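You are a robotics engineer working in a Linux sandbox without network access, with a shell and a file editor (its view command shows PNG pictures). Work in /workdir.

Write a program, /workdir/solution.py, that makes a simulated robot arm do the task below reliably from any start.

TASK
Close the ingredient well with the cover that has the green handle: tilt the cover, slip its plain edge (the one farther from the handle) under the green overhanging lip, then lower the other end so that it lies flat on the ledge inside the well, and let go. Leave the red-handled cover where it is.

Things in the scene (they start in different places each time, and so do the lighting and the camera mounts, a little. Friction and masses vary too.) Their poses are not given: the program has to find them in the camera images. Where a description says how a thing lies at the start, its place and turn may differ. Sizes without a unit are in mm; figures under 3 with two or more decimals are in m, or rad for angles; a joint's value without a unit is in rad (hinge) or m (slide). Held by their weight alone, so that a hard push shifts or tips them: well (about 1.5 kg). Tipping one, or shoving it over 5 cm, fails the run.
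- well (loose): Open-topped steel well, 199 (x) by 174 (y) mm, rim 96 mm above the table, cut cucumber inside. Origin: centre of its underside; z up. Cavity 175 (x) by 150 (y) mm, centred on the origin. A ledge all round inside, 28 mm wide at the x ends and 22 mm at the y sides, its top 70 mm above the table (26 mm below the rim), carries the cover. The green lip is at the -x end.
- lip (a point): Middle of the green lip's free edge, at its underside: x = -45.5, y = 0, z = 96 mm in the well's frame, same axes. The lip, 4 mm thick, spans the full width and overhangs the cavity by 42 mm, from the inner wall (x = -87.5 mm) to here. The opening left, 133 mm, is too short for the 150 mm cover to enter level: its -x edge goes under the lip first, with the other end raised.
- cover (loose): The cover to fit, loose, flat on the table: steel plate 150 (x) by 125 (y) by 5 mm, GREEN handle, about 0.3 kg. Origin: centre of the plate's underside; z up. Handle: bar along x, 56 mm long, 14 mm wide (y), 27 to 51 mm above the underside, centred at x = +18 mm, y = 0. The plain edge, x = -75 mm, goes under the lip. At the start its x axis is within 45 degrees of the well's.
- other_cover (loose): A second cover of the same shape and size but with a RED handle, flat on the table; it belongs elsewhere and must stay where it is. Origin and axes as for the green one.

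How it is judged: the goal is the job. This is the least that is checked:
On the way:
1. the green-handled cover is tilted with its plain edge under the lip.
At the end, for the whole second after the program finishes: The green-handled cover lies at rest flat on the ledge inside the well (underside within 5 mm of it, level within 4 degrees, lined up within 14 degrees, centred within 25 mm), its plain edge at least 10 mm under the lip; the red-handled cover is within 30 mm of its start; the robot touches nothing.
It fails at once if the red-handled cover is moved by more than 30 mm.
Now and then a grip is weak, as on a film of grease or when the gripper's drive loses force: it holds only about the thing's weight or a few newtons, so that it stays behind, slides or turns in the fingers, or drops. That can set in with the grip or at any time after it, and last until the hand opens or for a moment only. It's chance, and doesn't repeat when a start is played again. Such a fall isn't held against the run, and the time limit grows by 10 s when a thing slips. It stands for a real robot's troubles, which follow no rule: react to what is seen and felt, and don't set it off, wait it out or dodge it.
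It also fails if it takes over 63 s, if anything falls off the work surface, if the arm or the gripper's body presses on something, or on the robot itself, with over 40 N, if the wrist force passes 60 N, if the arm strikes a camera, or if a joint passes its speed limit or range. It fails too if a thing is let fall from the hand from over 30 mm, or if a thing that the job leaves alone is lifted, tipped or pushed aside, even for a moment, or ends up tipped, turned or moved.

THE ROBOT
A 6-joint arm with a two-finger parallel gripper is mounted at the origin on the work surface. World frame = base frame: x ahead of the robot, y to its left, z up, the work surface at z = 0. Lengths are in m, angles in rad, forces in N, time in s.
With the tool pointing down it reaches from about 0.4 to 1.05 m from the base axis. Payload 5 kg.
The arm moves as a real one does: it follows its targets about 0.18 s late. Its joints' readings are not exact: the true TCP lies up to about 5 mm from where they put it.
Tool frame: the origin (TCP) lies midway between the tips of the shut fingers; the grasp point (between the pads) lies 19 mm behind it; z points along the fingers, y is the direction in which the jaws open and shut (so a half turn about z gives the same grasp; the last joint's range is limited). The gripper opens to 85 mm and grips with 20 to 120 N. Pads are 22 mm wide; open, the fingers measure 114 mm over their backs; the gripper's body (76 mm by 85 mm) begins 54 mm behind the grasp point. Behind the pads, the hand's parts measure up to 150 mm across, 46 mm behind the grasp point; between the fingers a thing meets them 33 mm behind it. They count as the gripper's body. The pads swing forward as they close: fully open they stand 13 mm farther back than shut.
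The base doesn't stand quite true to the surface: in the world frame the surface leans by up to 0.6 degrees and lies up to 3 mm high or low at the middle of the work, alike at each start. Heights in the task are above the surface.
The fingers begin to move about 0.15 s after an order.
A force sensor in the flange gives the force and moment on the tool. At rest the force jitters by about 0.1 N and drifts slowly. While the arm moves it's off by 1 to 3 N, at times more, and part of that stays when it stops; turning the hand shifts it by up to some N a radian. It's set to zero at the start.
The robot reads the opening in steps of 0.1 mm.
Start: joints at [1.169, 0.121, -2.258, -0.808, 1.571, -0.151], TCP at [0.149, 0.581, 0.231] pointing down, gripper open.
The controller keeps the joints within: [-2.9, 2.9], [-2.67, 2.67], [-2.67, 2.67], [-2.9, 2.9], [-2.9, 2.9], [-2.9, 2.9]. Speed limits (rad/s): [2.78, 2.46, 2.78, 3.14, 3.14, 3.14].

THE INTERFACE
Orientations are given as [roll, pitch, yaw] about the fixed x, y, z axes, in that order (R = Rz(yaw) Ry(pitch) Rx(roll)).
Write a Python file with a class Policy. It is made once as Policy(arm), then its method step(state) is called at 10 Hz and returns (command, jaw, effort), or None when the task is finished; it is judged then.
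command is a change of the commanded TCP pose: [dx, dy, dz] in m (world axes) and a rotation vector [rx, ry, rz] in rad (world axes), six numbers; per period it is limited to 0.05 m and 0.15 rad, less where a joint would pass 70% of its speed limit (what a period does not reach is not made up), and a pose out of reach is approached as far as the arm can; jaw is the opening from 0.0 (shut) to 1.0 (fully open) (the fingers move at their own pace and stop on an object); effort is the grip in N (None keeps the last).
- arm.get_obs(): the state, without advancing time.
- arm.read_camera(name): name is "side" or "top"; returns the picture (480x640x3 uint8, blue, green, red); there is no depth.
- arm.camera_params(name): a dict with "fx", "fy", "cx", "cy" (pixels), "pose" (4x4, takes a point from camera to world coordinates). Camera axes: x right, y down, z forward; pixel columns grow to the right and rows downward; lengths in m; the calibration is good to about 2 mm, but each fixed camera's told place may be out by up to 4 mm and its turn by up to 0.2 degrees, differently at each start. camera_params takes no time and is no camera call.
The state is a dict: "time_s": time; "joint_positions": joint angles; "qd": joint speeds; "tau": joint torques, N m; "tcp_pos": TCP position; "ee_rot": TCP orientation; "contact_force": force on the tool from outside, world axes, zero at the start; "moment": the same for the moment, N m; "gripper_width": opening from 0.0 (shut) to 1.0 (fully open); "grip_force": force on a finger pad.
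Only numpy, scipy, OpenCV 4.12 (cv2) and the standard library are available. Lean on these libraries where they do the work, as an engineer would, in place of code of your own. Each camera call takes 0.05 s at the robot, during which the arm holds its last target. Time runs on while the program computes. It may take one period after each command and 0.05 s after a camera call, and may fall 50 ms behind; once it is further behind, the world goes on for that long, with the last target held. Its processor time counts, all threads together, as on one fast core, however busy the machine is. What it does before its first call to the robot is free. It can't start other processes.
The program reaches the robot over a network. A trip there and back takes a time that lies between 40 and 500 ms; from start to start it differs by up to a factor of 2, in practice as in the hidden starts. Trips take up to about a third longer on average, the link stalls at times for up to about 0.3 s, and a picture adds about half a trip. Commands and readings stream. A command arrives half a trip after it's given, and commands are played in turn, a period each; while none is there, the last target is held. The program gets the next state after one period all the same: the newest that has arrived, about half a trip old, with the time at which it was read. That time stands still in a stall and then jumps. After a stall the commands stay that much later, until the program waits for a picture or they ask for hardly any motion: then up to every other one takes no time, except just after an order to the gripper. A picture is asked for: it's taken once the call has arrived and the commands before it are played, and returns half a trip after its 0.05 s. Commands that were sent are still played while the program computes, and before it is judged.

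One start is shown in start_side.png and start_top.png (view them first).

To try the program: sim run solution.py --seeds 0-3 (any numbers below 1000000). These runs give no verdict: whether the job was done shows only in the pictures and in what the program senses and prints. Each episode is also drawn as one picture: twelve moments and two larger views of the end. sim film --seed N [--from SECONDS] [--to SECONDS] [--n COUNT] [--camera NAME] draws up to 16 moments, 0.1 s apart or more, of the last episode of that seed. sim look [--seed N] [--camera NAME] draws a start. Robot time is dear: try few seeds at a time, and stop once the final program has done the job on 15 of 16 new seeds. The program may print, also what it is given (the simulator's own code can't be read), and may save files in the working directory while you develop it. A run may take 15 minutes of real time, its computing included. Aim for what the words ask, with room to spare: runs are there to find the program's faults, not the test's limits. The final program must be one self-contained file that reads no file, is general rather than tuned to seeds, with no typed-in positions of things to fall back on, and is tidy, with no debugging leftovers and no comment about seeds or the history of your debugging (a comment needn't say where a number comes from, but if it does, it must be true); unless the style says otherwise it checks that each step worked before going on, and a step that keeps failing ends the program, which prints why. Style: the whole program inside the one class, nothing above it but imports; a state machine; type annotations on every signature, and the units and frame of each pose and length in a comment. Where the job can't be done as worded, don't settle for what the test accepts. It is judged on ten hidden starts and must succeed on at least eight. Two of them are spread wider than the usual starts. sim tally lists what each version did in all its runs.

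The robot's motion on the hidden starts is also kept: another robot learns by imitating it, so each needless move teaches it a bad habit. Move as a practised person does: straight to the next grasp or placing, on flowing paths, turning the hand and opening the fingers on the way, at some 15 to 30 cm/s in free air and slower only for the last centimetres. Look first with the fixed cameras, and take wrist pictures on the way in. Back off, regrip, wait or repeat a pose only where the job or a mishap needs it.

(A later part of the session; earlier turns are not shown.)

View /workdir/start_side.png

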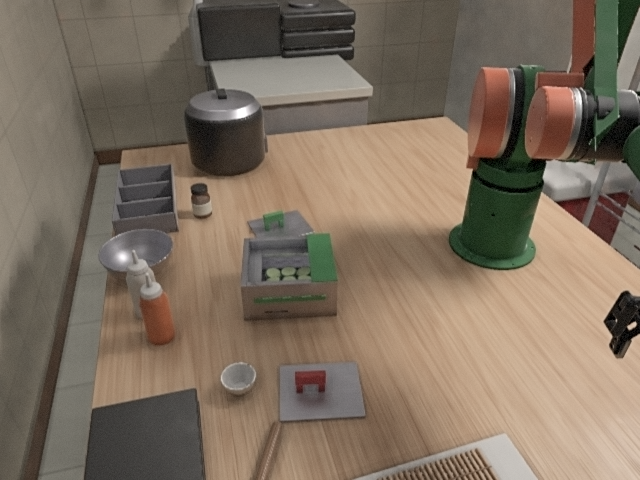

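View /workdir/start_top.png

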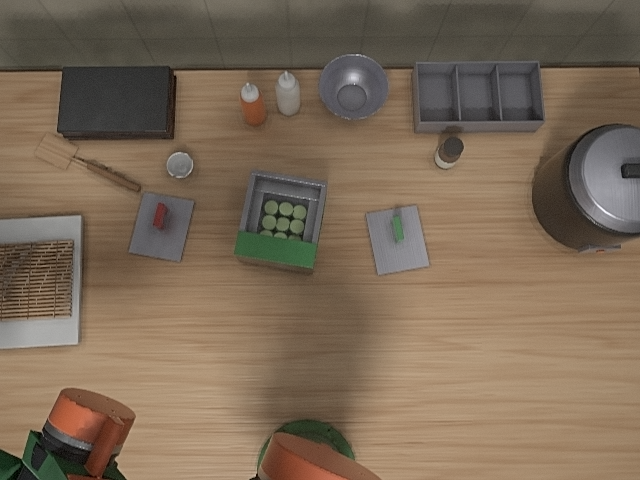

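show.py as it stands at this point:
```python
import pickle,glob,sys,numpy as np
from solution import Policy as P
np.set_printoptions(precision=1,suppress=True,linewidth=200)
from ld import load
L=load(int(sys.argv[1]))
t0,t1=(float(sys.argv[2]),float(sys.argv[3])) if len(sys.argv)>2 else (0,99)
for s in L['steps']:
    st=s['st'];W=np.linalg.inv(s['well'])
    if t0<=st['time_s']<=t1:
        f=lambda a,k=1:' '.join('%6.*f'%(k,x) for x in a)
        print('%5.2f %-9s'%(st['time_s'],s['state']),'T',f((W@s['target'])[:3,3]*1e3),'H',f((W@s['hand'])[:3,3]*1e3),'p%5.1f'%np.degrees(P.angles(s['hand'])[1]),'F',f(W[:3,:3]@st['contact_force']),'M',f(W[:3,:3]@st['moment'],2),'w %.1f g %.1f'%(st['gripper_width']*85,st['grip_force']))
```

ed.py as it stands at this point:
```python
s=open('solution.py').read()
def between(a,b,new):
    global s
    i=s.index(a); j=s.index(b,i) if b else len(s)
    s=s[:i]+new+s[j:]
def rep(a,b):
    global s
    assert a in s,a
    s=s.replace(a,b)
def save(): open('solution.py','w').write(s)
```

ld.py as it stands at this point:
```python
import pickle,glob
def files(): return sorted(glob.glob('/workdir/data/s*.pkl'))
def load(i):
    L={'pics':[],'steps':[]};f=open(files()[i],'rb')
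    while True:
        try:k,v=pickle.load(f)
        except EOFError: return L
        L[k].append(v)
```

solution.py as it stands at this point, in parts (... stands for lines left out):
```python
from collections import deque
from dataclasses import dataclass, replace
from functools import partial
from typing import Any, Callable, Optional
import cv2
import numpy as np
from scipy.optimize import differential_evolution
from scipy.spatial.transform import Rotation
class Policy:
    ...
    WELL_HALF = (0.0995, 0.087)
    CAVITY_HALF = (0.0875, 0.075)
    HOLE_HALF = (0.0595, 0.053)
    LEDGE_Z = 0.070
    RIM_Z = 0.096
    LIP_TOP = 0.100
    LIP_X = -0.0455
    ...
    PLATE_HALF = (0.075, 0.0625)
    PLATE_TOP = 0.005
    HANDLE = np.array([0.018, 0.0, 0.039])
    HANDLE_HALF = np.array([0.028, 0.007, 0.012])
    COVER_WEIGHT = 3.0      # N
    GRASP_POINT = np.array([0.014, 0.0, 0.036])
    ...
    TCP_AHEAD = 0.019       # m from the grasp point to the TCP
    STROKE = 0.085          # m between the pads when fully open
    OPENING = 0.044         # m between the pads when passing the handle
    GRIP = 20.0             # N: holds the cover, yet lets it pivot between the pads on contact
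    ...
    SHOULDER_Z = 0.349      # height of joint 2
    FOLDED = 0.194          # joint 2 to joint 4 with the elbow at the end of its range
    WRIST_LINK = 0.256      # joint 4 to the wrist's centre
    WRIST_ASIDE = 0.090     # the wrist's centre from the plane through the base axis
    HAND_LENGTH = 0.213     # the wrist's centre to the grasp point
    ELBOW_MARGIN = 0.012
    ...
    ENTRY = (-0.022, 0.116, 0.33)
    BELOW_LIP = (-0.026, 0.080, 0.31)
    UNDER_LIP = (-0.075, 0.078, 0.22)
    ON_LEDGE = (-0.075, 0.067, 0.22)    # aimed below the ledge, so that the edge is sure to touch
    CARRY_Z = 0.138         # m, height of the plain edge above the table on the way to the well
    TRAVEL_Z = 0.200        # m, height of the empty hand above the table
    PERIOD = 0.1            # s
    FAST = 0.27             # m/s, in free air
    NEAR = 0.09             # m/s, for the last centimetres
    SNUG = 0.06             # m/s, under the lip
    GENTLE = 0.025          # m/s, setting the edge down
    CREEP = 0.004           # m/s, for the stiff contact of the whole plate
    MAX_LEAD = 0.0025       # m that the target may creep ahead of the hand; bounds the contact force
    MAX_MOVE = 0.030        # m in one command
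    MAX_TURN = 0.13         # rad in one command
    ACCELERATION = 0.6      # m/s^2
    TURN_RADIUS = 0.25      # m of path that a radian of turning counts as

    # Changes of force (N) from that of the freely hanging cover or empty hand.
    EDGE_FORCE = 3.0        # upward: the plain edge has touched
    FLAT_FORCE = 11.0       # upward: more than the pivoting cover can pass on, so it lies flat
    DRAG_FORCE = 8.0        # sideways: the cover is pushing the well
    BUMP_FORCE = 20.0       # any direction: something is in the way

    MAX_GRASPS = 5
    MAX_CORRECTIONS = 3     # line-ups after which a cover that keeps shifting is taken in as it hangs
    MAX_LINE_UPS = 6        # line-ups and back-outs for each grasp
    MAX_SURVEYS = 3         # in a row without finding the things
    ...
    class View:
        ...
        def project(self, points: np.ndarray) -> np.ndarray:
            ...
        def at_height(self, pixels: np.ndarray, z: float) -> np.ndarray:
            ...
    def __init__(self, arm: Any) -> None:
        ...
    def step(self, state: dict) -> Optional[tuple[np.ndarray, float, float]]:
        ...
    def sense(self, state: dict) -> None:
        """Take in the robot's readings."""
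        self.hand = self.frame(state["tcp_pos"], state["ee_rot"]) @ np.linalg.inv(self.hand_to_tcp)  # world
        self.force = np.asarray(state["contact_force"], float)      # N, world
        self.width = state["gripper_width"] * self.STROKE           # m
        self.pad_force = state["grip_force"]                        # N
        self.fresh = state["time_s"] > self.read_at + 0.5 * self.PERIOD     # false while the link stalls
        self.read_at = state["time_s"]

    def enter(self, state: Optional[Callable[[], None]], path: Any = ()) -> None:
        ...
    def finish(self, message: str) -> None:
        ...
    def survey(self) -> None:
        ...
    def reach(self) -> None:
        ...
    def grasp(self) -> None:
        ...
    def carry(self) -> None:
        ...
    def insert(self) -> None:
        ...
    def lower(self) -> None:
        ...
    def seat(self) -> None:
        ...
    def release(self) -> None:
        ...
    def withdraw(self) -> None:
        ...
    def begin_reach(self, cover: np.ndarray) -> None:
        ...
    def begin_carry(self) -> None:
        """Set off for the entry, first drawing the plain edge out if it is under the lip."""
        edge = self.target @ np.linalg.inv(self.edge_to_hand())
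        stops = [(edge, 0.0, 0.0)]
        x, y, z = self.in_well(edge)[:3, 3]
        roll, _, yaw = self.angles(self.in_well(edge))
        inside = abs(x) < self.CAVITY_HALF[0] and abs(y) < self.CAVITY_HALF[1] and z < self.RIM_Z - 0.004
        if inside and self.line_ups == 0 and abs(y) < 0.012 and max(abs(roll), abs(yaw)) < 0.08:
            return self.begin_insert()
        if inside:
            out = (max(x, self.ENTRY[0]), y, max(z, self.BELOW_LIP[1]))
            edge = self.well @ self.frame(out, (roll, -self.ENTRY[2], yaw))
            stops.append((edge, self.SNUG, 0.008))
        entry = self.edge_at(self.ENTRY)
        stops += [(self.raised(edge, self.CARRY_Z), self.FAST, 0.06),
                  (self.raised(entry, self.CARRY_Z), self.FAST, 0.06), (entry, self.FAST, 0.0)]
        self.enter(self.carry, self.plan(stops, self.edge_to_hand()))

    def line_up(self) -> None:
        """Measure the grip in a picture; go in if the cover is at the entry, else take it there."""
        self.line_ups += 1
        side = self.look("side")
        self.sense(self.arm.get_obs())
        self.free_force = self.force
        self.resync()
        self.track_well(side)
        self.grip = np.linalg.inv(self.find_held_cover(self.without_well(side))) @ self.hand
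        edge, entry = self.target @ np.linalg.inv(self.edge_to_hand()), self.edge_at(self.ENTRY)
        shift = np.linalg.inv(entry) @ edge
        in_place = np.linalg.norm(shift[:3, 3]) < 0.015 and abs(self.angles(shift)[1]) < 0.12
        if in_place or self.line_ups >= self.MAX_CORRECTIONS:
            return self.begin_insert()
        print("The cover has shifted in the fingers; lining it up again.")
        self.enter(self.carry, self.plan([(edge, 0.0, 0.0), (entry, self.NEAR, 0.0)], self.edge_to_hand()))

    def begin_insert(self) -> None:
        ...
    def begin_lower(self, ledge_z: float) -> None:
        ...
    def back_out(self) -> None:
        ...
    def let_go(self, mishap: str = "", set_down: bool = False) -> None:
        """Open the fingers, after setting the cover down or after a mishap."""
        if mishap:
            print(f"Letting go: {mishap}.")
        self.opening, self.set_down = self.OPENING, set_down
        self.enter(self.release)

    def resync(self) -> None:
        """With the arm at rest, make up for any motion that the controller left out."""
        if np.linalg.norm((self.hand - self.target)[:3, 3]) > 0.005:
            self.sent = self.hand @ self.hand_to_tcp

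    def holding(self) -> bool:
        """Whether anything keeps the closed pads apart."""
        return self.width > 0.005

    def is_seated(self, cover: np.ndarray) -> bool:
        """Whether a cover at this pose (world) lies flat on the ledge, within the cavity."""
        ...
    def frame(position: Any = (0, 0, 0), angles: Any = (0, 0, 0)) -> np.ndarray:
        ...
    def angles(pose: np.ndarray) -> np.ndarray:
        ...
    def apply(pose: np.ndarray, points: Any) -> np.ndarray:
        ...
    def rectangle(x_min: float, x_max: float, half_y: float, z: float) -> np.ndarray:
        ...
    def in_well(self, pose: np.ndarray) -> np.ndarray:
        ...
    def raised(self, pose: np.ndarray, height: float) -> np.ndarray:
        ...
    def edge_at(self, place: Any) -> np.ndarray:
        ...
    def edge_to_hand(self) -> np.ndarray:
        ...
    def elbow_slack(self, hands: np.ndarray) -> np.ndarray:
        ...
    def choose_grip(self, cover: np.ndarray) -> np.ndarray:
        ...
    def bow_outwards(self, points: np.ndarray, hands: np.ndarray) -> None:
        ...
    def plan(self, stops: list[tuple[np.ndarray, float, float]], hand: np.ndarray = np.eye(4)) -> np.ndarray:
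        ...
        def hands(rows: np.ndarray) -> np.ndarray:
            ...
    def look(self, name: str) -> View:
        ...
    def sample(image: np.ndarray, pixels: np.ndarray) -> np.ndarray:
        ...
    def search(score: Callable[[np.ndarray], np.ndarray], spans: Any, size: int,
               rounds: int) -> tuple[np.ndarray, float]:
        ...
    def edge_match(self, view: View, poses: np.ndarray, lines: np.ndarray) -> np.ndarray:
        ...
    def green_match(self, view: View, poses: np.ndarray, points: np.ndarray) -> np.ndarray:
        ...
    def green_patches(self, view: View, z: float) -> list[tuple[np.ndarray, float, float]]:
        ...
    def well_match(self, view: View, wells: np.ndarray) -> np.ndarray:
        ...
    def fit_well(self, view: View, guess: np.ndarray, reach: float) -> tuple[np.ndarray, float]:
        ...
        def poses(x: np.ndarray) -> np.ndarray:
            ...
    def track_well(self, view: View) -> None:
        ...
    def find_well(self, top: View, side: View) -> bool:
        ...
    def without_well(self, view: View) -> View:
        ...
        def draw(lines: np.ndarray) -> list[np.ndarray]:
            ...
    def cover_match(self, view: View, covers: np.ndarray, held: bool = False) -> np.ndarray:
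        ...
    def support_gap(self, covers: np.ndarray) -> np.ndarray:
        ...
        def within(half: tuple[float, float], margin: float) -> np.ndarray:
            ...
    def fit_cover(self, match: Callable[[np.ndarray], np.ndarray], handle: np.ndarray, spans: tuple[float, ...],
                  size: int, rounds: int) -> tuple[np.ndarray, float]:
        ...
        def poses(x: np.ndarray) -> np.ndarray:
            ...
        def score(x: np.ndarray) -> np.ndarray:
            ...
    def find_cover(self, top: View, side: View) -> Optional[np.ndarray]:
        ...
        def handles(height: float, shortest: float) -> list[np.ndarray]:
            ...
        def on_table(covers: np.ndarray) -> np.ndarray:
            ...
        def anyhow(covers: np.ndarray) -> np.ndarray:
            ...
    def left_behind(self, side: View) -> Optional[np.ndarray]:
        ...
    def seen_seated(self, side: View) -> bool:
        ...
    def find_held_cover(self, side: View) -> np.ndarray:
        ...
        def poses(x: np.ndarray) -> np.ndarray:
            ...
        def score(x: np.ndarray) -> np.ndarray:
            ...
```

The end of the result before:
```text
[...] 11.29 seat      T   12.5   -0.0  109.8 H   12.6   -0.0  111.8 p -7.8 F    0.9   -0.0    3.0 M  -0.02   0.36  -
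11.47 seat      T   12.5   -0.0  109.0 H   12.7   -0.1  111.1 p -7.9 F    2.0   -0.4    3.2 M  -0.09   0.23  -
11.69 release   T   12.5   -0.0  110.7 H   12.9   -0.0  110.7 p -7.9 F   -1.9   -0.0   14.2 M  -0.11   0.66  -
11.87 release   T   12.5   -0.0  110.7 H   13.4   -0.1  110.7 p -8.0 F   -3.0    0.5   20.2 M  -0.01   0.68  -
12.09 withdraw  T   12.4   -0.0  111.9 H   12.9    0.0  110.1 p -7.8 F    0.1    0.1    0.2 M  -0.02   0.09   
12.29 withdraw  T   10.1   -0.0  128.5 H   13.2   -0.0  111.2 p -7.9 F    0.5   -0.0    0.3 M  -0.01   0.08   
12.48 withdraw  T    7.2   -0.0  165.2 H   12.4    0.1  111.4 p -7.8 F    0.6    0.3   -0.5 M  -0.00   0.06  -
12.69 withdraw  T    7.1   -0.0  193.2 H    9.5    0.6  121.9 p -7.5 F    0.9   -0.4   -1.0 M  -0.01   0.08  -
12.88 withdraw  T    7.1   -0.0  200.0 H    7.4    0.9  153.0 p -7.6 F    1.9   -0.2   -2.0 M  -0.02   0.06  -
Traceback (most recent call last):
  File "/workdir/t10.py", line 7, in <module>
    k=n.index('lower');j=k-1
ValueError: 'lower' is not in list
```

```bash
cd /workdir; sed -i 's/DRAG_FORCE = 8.0/DRAG_FORCE = 5.0/' solution.py; sed -i 's/DRAG_FORCE = 8.0/DRAG_FORCE = 5.0/' dev.py; sim run dev.py --seeds 41 | grep -v drawn;  python3 show.py -1 8.5 20 | awk 'NR%2' | cut -c1-100
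```

```text
seed 41: ran (20.78 s, 0.55 s of it while the program computed)
  peaks (forces smoothed over 0.04 s; joint_speed as a share of its limit): {'wrist_N': 17.23, 'joint_speed': 0.4}
  printed:
    0.0 reach | 3.9 grasp | 4.6 carry | 7.0 insert | The cover caught on the well; backing out.
    9.6 carry | 11.4 insert | 14.0 lower | 14.6 seat | Letting go: the ledge wasn't felt.
    17.7 release | 18.1 withdraw | Done: the cover lies on the ledge, under the lip.
    19.1 None | /workdir/data/s1799218640044673675.pkl
1 run
 8.56 insert    T   20.4   -0.0  136.1 H   42.0    0.3  140.9 p-17.6 F    1.1    0.0   -3.0 M  -0.01
 8.77 insert    T   10.9    0.0  134.1 H   31.9    0.2  138.5 p-16.7 F    1.3   -0.5   -1.6 M   0.00
 8.97 insert    T    3.4   -0.0  130.2 H   22.8    0.0  137.8 p-15.7 F    1.4   -0.3   -1.6 M  -0.01
 9.13 insert    T    2.6   -0.0  124.6 H   14.7    0.1  135.6 p-14.8 F    1.1    0.1   -2.2 M   0.01
 9.35 insert    T    2.6   -0.0  121.5 H    5.9    0.0  132.7 p-13.8 F    3.8   -0.6   -2.2 M  -0.00
 9.57 carry     T    4.2   -0.0  127.2 H    3.1   -0.0  126.8 p-13.5 F    5.8   -0.1    6.6 M  -0.08
 9.75 carry     T   12.3   -0.0  130.0 H    1.3    0.2  120.8 p-13.1 F    5.3    0.0    5.1 M  -0.12
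 9.96 carry     T   21.5   -0.0  133.2 H    1.8    0.1  121.7 p-13.2 F    0.5    0.2   -2.4 M   0.01
10.17 carry     T   30.7   -0.0  136.3 H   10.3   -0.9  130.6 p-14.5 F    1.1   -0.8   -1.6 M  -0.01
10.37 carry     T   39.8   -0.0  139.5 H   19.2   -0.5  132.6 p-15.6 F    0.3    0.3   -2.7 M   0.01
10.56 carry     T   48.6   -0.0  150.1 H   27.4   -0.0  134.7 p-16.7 F    0.1   -0.6   -2.8 M   0.00
10.76 carry     T   49.1   -0.0  186.6 H   37.0   -0.0  138.8 p-18.0 F    1.0    0.4   -2.5 M  -0.00
10.97 carry     T   49.1   -0.0  185.7 H   45.3    0.1  144.1 p-18.9 F    0.3   -0.2   -2.8 M  -0.01
11.17 carry     T   49.1   -0.0  178.6 H   49.3   -0.1  172.3 p-19.3 F    1.8    0.3   -2.1 M  -0.01
11.37 insert    T   44.6   -0.1  177.8 H   41.4    0.6  169.8 p-18.7 F    1.1   -0.7   -0.5 M  -0.02
11.97 insert    T   45.3   -0.1  168.0 H   45.1   -0.0  180.7 p-19.8 F    0.3    0.2   -2.5 M  -0.01
12.17 insert    T   46.1   -0.0  155.6 H   46.5   -0.1  183.9 p-20.4 F   -0.5    0.1   -3.5 M   0.00
12.36 insert    T   45.0   -0.0  143.0 H   49.7   -0.4  184.6 p-22.2 F    1.0   -0.8   -1.7 M  -0.00
12.57 insert    T   35.3   -0.0  136.5 H   49.4   -0.3  168.2 p-23.8 F    0.2    1.8   -2.2 M   0.01
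12.78 insert    T   25.7   -0.0  134.5 H   48.1   -0.3  153.9 p-25.4 F    0.8    0.2   -2.4 M   0.00
12.94 insert    T   16.1   -0.0  132.6 H   42.3   -0.5  145.1 p-25.4 F    1.8   -0.3   -3.4 M   0.01
13.17 insert    T    6.8    0.0  130.3 H   31.4   -0.3  145.8 p-24.7 F    1.1    0.2   -2.4 M  -0.01
13.38 insert    T    3.1   -0.0  124.6 H   21.9   -0.6  143.8 p-23.6 F    1.5   -0.5   -2.2 M   0.02
13.57 insert    T    3.1   -0.0  119.8 H   12.0   -0.6  139.9 p-22.4 F    0.7   -0.2   -2.6 M   0.01
13.78 insert    T    3.1   -0.0  118.9 H    7.5   -0.7  136.2 p-21.9 F    1.2   -0.1   -0.8 M  -0.00
13.97 lower     T    3.7   -0.0  118.7 H    5.4   -0.4  128.9 p-21.6 F    1.3   -0.2    4.5 M  -0.02
14.16 lower     T    7.8   -0.0  117.0 H    5.8   -0.5  127.0 p-21.5 F    0.0    0.1    1.9 M   0.03
14.38 lower     T   11.9   -0.0  115.4 H    6.2   -0.8  126.9 p-21.4 F   -0.2    0.1    1.9 M   0.11
14.57 seat      T   12.5   -0.0  115.1 H   10.2   -1.4  126.1 p-20.6 F    0.2   -0.5   -1.5 M   0.00
14.76 seat      T   12.5   -0.0  115.1 H   14.3   -0.9  125.8 p-19.8 F    0.8    0.4   -2.1 M  -0.00
14.97 seat      T   12.5   -0.0  115.1 H   15.7   -0.7  124.9 p-19.3 F    0.6    0.3   -2.0 M   0.01
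15.18 seat      T   12.5   -0.0  115.1 H   15.4   -0.7  124.2 p-19.2 F    0.9    0.6   -0.6 M   0.03
15.37 seat      T   12.5   -0.0  115.1 H   15.6   -0.7  124.2 p-19.2 F    0.3    0.3   -1.0 M   0.02
15.57 seat      T   12.5   -0.0  115.1 H   15.6   -0.7  124.2 p-19.2 F    0.6    0.3   -0.6 M   0.01
15.78 seat      T   12.5   -0.0  115.1 H   15.6   -0.6  124.2 p-19.2 F    0.6   -0.1   -0.6 M  -0.03
15.96 seat      T   12.5   -0.0  115.1 H   15.6   -0.6  124.2 p-19.2 F    0.7   -0.2   -0.5 M  -0.02
16.17 seat      T   12.5   -0.0  115.1 H   15.6   -0.6  124.2 p-19.2 F    0.8    0.1   -0.3 M  -0.00
16.38 seat      T   12.5   -0.0  115.1 H   15.6   -0.6  124.2 p-19.2 F    0.7   -0.0   -0.2 M  -0.00
16.57 seat      T   12.5   -0.0  115.1 H   15.6   -0.6  124.2 p-19.2 F    0.7   -0.1   -0.2 M  -0.01
16.77 seat      T   12.5   -0.0  115.1 H   15.6   -0.6  124.2 p-19.2 F    1.0    0.0    0.0 M  -0.01
16.98 seat      T   12.5   -0.0  115.1 H   15.6   -0.6  124.2 p-19.2 F    0.7   -0.1   -0.1 M  -0.01
17.16 seat      T   12.5   -0.0  115.1 H   15.6   -0.6  124.2 p-19.2 F    1.0    0.1   -0.1 M  -0.02
17.38 seat      T   12.5   -0.0  115.1 H   15.6   -0.6  124.2 p-19.2 F    0.6   -0.1   -0.3 M  -0.02
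17.56 seat      T   12.5   -0.0  115.1 H   15.6   -0.6  124.2 p-19.2 F    0.7    0.2   -0.2 M   0.00
17.77 release   T   12.5   -0.0  115.1 H   15.6   -0.6  124.2 p-19.2 F    0.8    0.1   -0.2 M  -0.03
17.96 release   T   12.5   -0.0  115.1 H   15.6   -0.6  124.2 p-19.2 F    0.8   -0.0   -0.0 M   0.00
18.14 withdraw  T   12.2   -0.0  116.2 H   15.6   -0.6  124.2 p-19.2 F    0.5    0.2    0.6 M   0.01
18.38 withdraw  T    7.1   -0.0  131.6 H   15.6   -0.6  124.2 p-19.2 F    0.5    0.2    0.4 M   0.01
18.56 withdraw  T    0.3   -0.0  166.4 H   15.6   -0.6  124.2 p-19.2 F    0.3    0.5   -0.0 M   0.01
18.77 withdraw  T   -0.1   -0.0  193.5 H   11.2    0.0  134.4 p-18.9 F    0.9   -0.3   -0.9 M  -0.01
18.98 withdraw  T   -0.1   -0.0  200.0 H    4.6   -0.0  164.8 p-19.0 F    0.8    0.0   -1.6 M  -0.00
```

```bash
cd /workdir; python3 - <<'E'
from ed import *
rep('''        self.line_ups += 1
        side = self.look("side")
        self.sense(self.arm.get_obs())
        self.free_force = self.force
        self.resync()
''','''        side = self.look("side")
        self.sense(self.arm.get_obs())
        if not self.holding() or (self.off_target() and self.moving and self.idle < 6):
            return
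        self.line_ups += 1
        self.free_force = self.force
        self.resync()
''')
between("    def resync","    def holding",'''    def off_target(self) -> bool:
        """Whether the hand is farther from its target than a settled arm would be."""
        return bool(np.linalg.norm((self.hand - self.target)[:3, 3]) > 0.005)

    def resync(self) -> None:
        """If the arm has come to rest off its target, make up for the motion that the controller left out."""
        if self.off_target() and not self.moving:
            self.sent = self.hand @ self.hand_to_tcp

''')
rep('''        self.fresh =''','''        self.moving = np.abs(state["qd"]).max() > 0.015
        self.fresh =''')
between("        if inside:\n","        self.enter(self.carry, self.plan(stops","""        entry = self.edge_at(self.ENTRY)
        if inside:
            out = self.well @ self.frame((max(x, self.ENTRY[0]), y, max(z, self.BELOW_LIP[1])),
                                         (roll, -self.ENTRY[2], yaw))
            stops += [(out, self.SNUG, 0.008), (self.raised(out, self.ENTRY[1]), self.NEAR, 0.008),
                      (entry, self.NEAR, 0.0)]
        else:
            stops += [(self.raised(edge, self.CARRY_Z), self.FAST, 0.06),
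                      (self.raised(entry, self.CARRY_Z), self.FAST, 0.06), (entry, self.FAST, 0.0)]
""")
save()
E
(cat solution.py devtail.py; cat <<'E'
_bi=_P.begin_insert
def bi(s):
    if s.grasps==1 and s.line_ups==1: s.well=s.well@s.frame((-0.028,0,0))
    _bi(s)
_P.begin_insert=bi
E
) > dev.py; sim run dev.py --seeds 41 | grep -v drawn;  python3 show.py -1 9 20 | awk 'NR%3==0' | cut -c1-100
python3 - <<'E'
from ld import *
import numpy as np
for i in range(6,len(files())):
    print([(round(1e3*float(np.linalg.norm((q['target']@np.array([0,0,-.019,1]))[:3]-q['obs']['tcp_pos'])),1),round(float(np.abs(q['obs']['qd']).max()),3)) for q in load(i)['pics'] if q['state']=='carry'],end=' ')
E
```

```text
seed 41: ran (18.88 s, 0.54 s of it while the program computed)
  peaks (forces smoothed over 0.04 s; joint_speed as a share of its limit): {'wrist_N': 19.46, 'joint_speed': 0.4}
  printed:
    0.0 reach | 3.8 grasp | 4.6 carry | 7.0 insert | The cover caught on the well; backing out.
    9.6 carry | 11.3 insert | 13.8 lower | 14.7 seat | 15.8 release | 16.3 withdraw | Done: the cover lies on the ledge, under the lip.
    17.1 None | /workdir/data/s1799218684322207826.pkl
1 run
 9.29 insert    T    2.6    0.0  122.3 H    9.0    0.0  133.9 p-14.1 F    2.8   -0.2   -2.0 M  -0.03
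 9.59 carry     T    4.2   -0.0  127.5 H    3.2   -0.0  127.1 p-13.5 F    6.2   -0.1    6.8 M  -0.10
 9.89 carry     T   17.0   -0.0  131.8 H    1.4    0.2  120.3 p-13.1 F    0.6    0.1    0.9 M  -0.08
10.18 carry     T   30.7   -0.0  136.4 H    7.0   -0.7  129.8 p-14.1 F    1.2   -0.6   -2.0 M  -0.01
10.47 carry     T   44.3   -0.0  141.4 H   19.0   -0.4  132.1 p-15.5 F   -0.2    0.2   -3.1 M  -0.00
10.79 carry     T   49.1   -0.0  163.4 H   33.9   -0.0  137.8 p-17.6 F    1.0   -0.3   -2.4 M  -0.02
11.08 carry     T   49.1    0.0  178.6 H   45.7    0.1  143.4 p-19.0 F    0.5   -0.9   -3.1 M  -0.02
11.87 insert    T   44.1   -0.8  173.1 H   43.6   -0.8  177.2 p-19.5 F    0.9    0.2   -2.9 M  -0.00
12.16 insert    T   44.3   -0.3  151.2 H   44.0   -0.7  178.2 p-19.7 F   -0.1    0.3   -2.9 M   0.00
12.46 insert    T   32.4   -0.0  138.3 H   43.4    0.4  161.6 p-21.0 F    0.4    0.7   -2.6 M   0.01
12.77 insert    T   18.3   -0.0  135.5 H   38.2    0.5  138.9 p-21.5 F    0.8    0.1   -2.7 M  -0.01
13.07 insert    T    4.4   -0.0  132.3 H   25.3    0.3  139.0 p-20.6 F    1.3    0.1   -2.6 M  -0.01
13.36 insert    T    1.0    0.0  124.2 H   11.3    0.1  134.5 p-18.9 F    1.1   -0.0   -2.2 M   0.01
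13.66 insert    T    1.0    0.0  121.1 H    2.4   -0.0  129.6 p-17.9 F    1.2   -0.7   -1.6 M  -0.01
13.97 lower     T    3.9   -0.0  118.7 H    0.1    0.2  120.2 p-17.5 F    1.3   -0.2    4.3 M  -0.04
14.26 lower     T    8.0   -0.0  115.3 H    1.5   -0.5  118.9 p-16.9 F    0.0    0.9    2.6 M   0.00
14.55 lower     T   10.9   -0.0  112.9 H    6.2   -0.3  117.9 p-15.1 F   -0.1   -0.3   -2.3 M  -0.02
14.87 seat      T   10.9   -0.0  112.1 H   10.2    0.0  114.3 p-12.8 F    0.7   -0.3   -1.9 M  -0.00
15.17 seat      T   10.9   -0.0  110.9 H   10.9   -0.0  113.4 p-12.3 F    0.4    0.3   -2.5 M   0.01
15.47 seat      T   10.9   -0.0  109.7 H   11.1   -0.1  111.8 p-12.3 F    1.6   -0.1    4.1 M  -0.09
15.77 release   T   10.9   -0.0  110.6 H   11.0   -0.0  110.6 p-12.3 F   -1.5   -0.3   10.0 M  -0.11
16.05 release   T   10.9   -0.0  110.6 H   11.7   -0.0  110.6 p-12.4 F   -3.0    0.3   20.6 M  -0.01
16.37 withdraw  T    9.5    0.0  117.3 H   11.5   -0.0  110.7 p-12.3 F    0.8    0.2    0.6 M   0.01
16.67 withdraw  T    2.7   -0.0  165.0 H   10.5    0.2  111.3 p-12.2 F    0.6    0.2    0.0 M  -0.00
16.96 withdraw  T    2.5    0.0  198.8 H    4.8    0.8  134.8 p-11.9 F    0.6    0.5   -1.2 M   0.01
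[(1.6, 0.037)] [(1.7, 0.037)] [(1.9, 0.033)] [(2.3, 0.022)] [(2.7, 0.03)] [] [(1.8, 0.038)] [] [(1.1, 0.064)] [(1.4, 0.055)] [(1.7, 0.04)] [(2.1, 0.005)] [(2.3, 0.029)] [(1.3, 0.024)] [(1.6, 0.049)] [(2.5, 0.031)] [(3.3, 0.042), (2.0, 0.073)] [(2.1, 0.029)] [(1.9, 0.025), (9.6, 0.026)] [(1.9, 0.024), (1.7, 0.025)]
```

```bash
cd /workdir; awk 'length>120' solution.py; grep -n "print" solution.py; sim run solution.py --seeds 100-107 | tee r1.txt | grep -v drawn; cat > ends.py <<'E'
import re,sys,cv2,numpy as np
fs=re.findall(r'picture: (\S+)',open(sys.argv[1]).read())
ims=[cv2.resize(cv2.imread(f)[675+130:675+430,600+80:600+440],None,fx=1.2,fy=1.2,interpolation=cv2.INTER_CUBIC) for f in fs]
cv2.imwrite('z.png',np.vstack([np.hstack(ims[i:i+4]) for i in range(0,len(ims),4)]))
E
python3 ends.py r1.txt
```

View /workdir/z.png

```text
166:        print(message)
324:        print("The cover has shifted in the fingers; lining it up again.")
351:        print("The cover caught on the well; backing out.")
357:            print(f"Letting go: {mishap}.")
seed 100: ran (14.94 s, 0.34 s of it while the program computed)
  peaks (forces smoothed over 0.04 s; joint_speed as a share of its limit): {'wrist_N': 22.88, 'joint_speed': 0.34}
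  printed:
    Done: the cover lies on the ledge, under the lip.
seed 101: ran (17.52 s, 0.32 s of it while the program computed)
  peaks (forces smoothed over 0.04 s; joint_speed as a share of its limit): {'wrist_N': 32.09, 'joint_speed': 0.34}
  printed:
    Done: the cover lies on the ledge, under the lip.
seed 102: ran (18.45 s, 0.43 s of it while the program computed)
  peaks (forces smoothed over 0.04 s; joint_speed as a share of its limit): {'wrist_N': 30.09, 'joint_speed': 0.36}
  printed:
    Done: the cover lies on the ledge, under the lip.
seed 103: ran (16.29 s, 0.24 s of it while the program computed)
  peaks (forces smoothed over 0.04 s; joint_speed as a share of its limit): {'wrist_N': 19.57, 'joint_speed': 0.43}
  printed:
    Done: the cover lies on the ledge, under the lip.
seed 104: ran (14.45 s, 0.16 s of it while the program computed)
  peaks (forces smoothed over 0.04 s; joint_speed as a share of its limit): {'wrist_N': 34.39, 'joint_speed': 0.36}
  printed:
    Done: the cover lies on the ledge, under the lip.
seed 105: ran (18.62 s, 0.17 s of it while the program computed)
  peaks (forces smoothed over 0.04 s; joint_speed as a share of its limit): {'wrist_N': 18.2, 'joint_speed': 0.31}
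  printed:
    Done: the cover lies on the ledge, under the lip.
seed 106: ran (16.76 s, 0.3 s of it while the program computed)
  peaks (forces smoothed over 0.04 s; joint_speed as a share of its limit): {'wrist_N': 17.36, 'joint_speed': 0.27}
  printed:
    Done: the cover lies on the ledge, under the lip.
seed 107: ran (16.56 s, 0.16 s of it while the program computed)
  peaks (forces smoothed over 0.04 s; joint_speed as a share of its limit): {'wrist_N': 21.12, 'joint_speed': 0.3}
  printed:
    Done: the cover lies on the ledge, under the lip.
8 run
```

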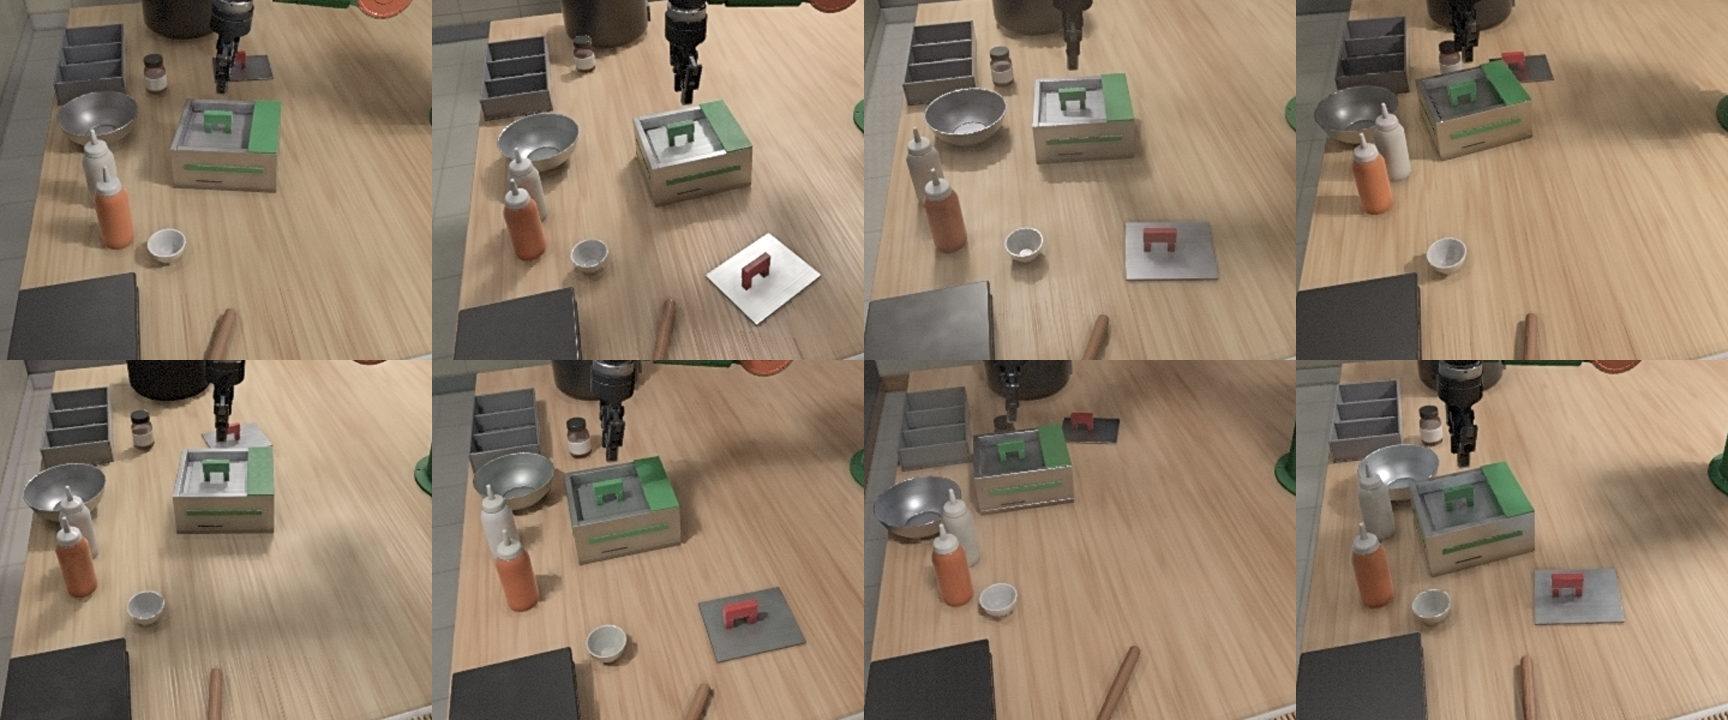

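```bash
cd /workdir; sim run solution.py --seeds 108-115 | tee r2.txt | grep -v drawn; python3 ends.py r2.txt; sim tally
```

View /workdir/z.png

```text
seed 108: ran (17.61 s, 0.32 s of it while the program computed)
  peaks (forces smoothed over 0.04 s; joint_speed as a share of its limit): {'wrist_N': 23.01, 'joint_speed': 0.51}
  printed:
    Done: the cover lies on the ledge, under the lip.
seed 109: ran (14.69 s, 0.23 s of it while the program computed)
  peaks (forces smoothed over 0.04 s; joint_speed as a share of its limit): {'wrist_N': 41.02, 'joint_speed': 0.3}
  printed:
    Done: the cover lies on the ledge, under the lip.
seed 110: ran (14.29 s, 0.15 s of it while the program computed)
  peaks (forces smoothed over 0.04 s; joint_speed as a share of its limit): {'wrist_N': 31.97, 'joint_speed': 0.39}
  printed:
    Done: the cover lies on the ledge, under the lip.
seed 111: ran (15.26 s, 0.27 s of it while the program computed)
  peaks (forces smoothed over 0.04 s; joint_speed as a share of its limit): {'wrist_N': 23.53, 'joint_speed': 0.45}
  printed:
    Done: the cover lies on the ledge, under the lip.
seed 112: ran (15.05 s, 0.17 s of it while the program computed)
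  peaks (forces smoothed over 0.04 s; joint_speed as a share of its limit): {'wrist_N': 26.66, 'joint_speed': 0.37}
  printed:
    Done: the cover lies on the ledge, under the lip.
seed 113: ran (17.84 s, 0.26 s of it while the program computed)
  peaks (forces smoothed over 0.04 s; joint_speed as a share of its limit): {'wrist_N': 25.04, 'joint_speed': 0.36}
  printed:
    Done: the cover lies on the ledge, under the lip.
seed 114: ran (15.52 s, 0.32 s of it while the program computed)
  peaks (forces smoothed over 0.04 s; joint_speed as a share of its limit): {'wrist_N': 35.98, 'joint_speed': 0.33}
  printed:
    Done: the cover lies on the ledge, under the lip.
seed 115: ran (17.47 s, 0.28 s of it while the program computed)
  peaks (forces smoothed over 0.04 s; joint_speed as a share of its limit): {'wrist_N': 29.07, 'joint_speed': 0.41}
  printed:
    Done: the cover lies on the ledge, under the lip.
8 run
versions 1-4: 18 runs
version 5, dev.py: 4 runs, on seeds 10-13; peak wrist force 30 N, highest fall 12 mm, largest shift of a thing to be left alone 0 mm
version 6, dev.py: 4 runs, on seeds 10-13; peak wrist force 32 N, highest fall 34 mm, largest shift of a thing to be left alone 0 mm
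version 7, dev.py: 1 runs, on seeds 20; peak wrist force 23 N, highest fall 7 mm, largest shift of a thing to be left alone 0 mm
version 8, dev.py: 1 runs, on seeds 21; peak wrist force 4 N, highest fall 29 mm, largest shift of a thing to be left alone 0 mm
version 9, dev.py: 2 runs, on seeds 21-22; peak wrist force 25 N, highest fall 28 mm, largest shift of a thing to be left alone 0 mm
version 10, dev.py: 2 runs, on seeds 23-24; peak wrist force 31 N, highest fall 30 mm, largest shift of a thing to be left alone 0 mm
version 11, dev.py: 6 runs, on seeds 30-35; peak wrist force 50 N, highest fall 0 mm, largest shift of a thing to be left alone 0 mm
version 12, dev.py: 1 runs, on seeds 40; peak wrist force 26 N, highest fall 0 mm, largest shift of a thing to be left alone 0 mm
version 13, dev.py: 1 runs, on seeds 41; peak wrist force 20 N, highest fall 0 mm, largest shift of a thing to be left alone 0 mm
version 14, dev.py: 1 runs, on seeds 41; peak wrist force 17 N, highest fall 3 mm, largest shift of a thing to be left alone 0 mm
version 15, dev.py: 1 runs, on seeds 41; peak wrist force 20 N, highest fall 0 mm, largest shift of a thing to be left alone 0 mm
version 16, solution.py as it stands: 16 runs, on seeds 100-115; peak wrist force 41 N, highest fall 0 mm, largest shift of a thing to be left alone 0 mm
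```

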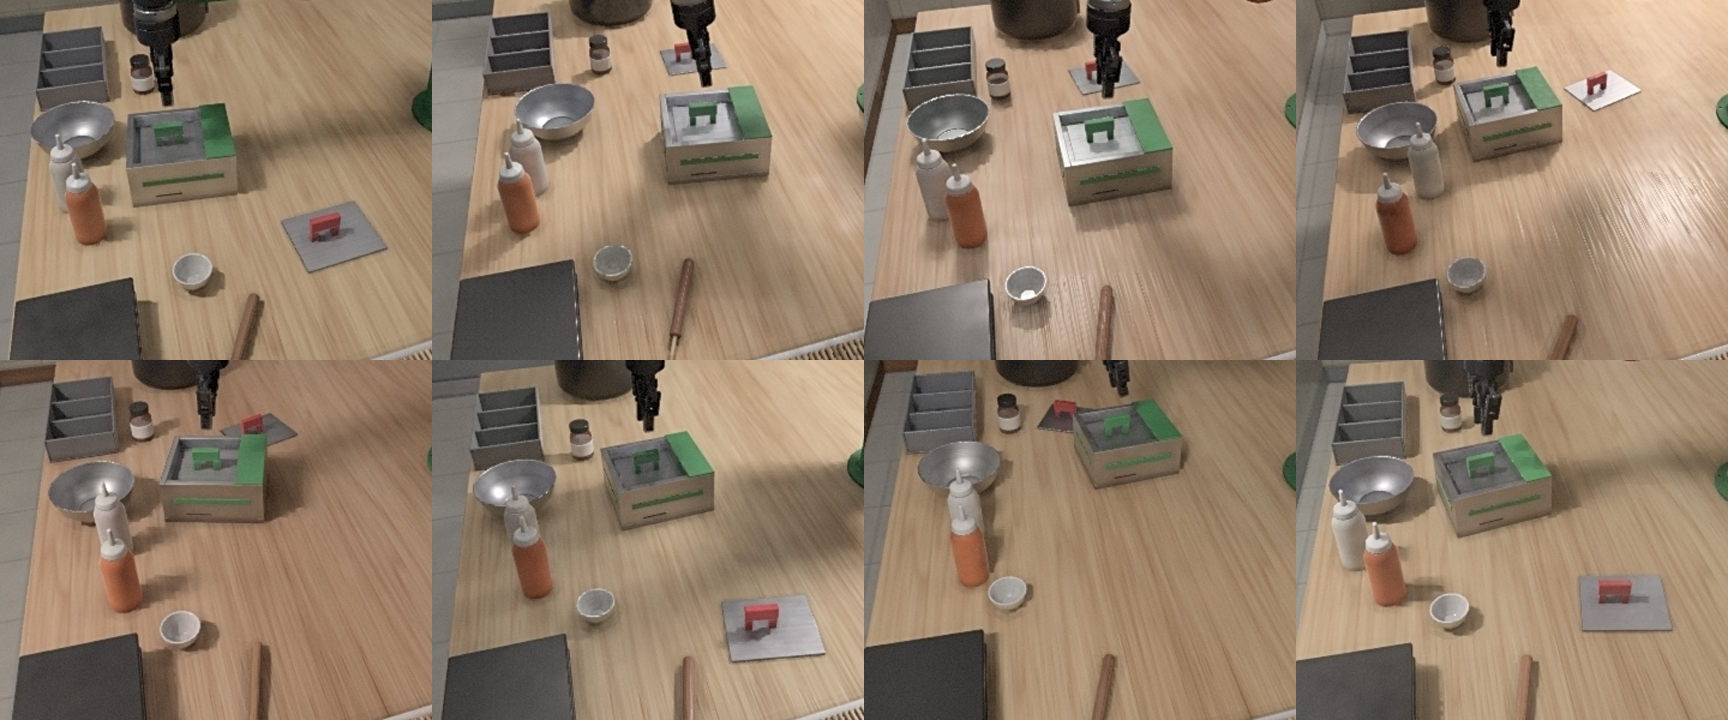

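```bash
cd /workdir; sim film --seed 110 --from 7 --to 12.5 --n 12 --camera side | tee f.txt; python3 - <<'E'
import ast
t=ast.parse(open('solution.py').read())
print([type(n).__name__ for n in t.body])
print([f.name for f in ast.walk(t) if isinstance(f,ast.FunctionDef) and (f.returns is None or any(a.annotation is None and a.arg!='self' for a in f.args.args))])
E
cp $(grep -o '/workdir/pics/\S*' f.txt) z.png; mkdir -p dev; mv t*.py dev.py devtail.py ed.py ends.py fk.py grab.py inj.py ld.py show.py vis.py r?.txt f.txt m_*.png data dev/
```

View /workdir/z.png

```text
picture: /workdir/pics/part_0_110.png
['ImportFrom', 'ImportFrom', 'ImportFrom', 'ImportFrom', 'Import', 'Import', 'ImportFrom', 'ImportFrom', 'ClassDef']
[]
```

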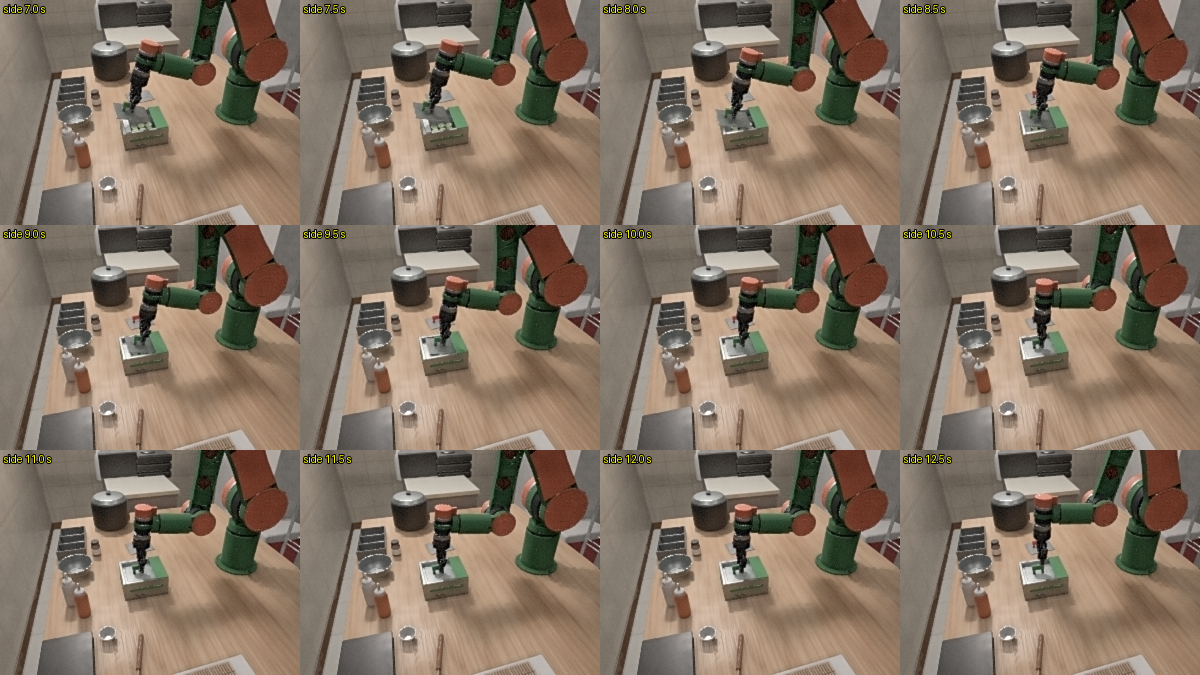

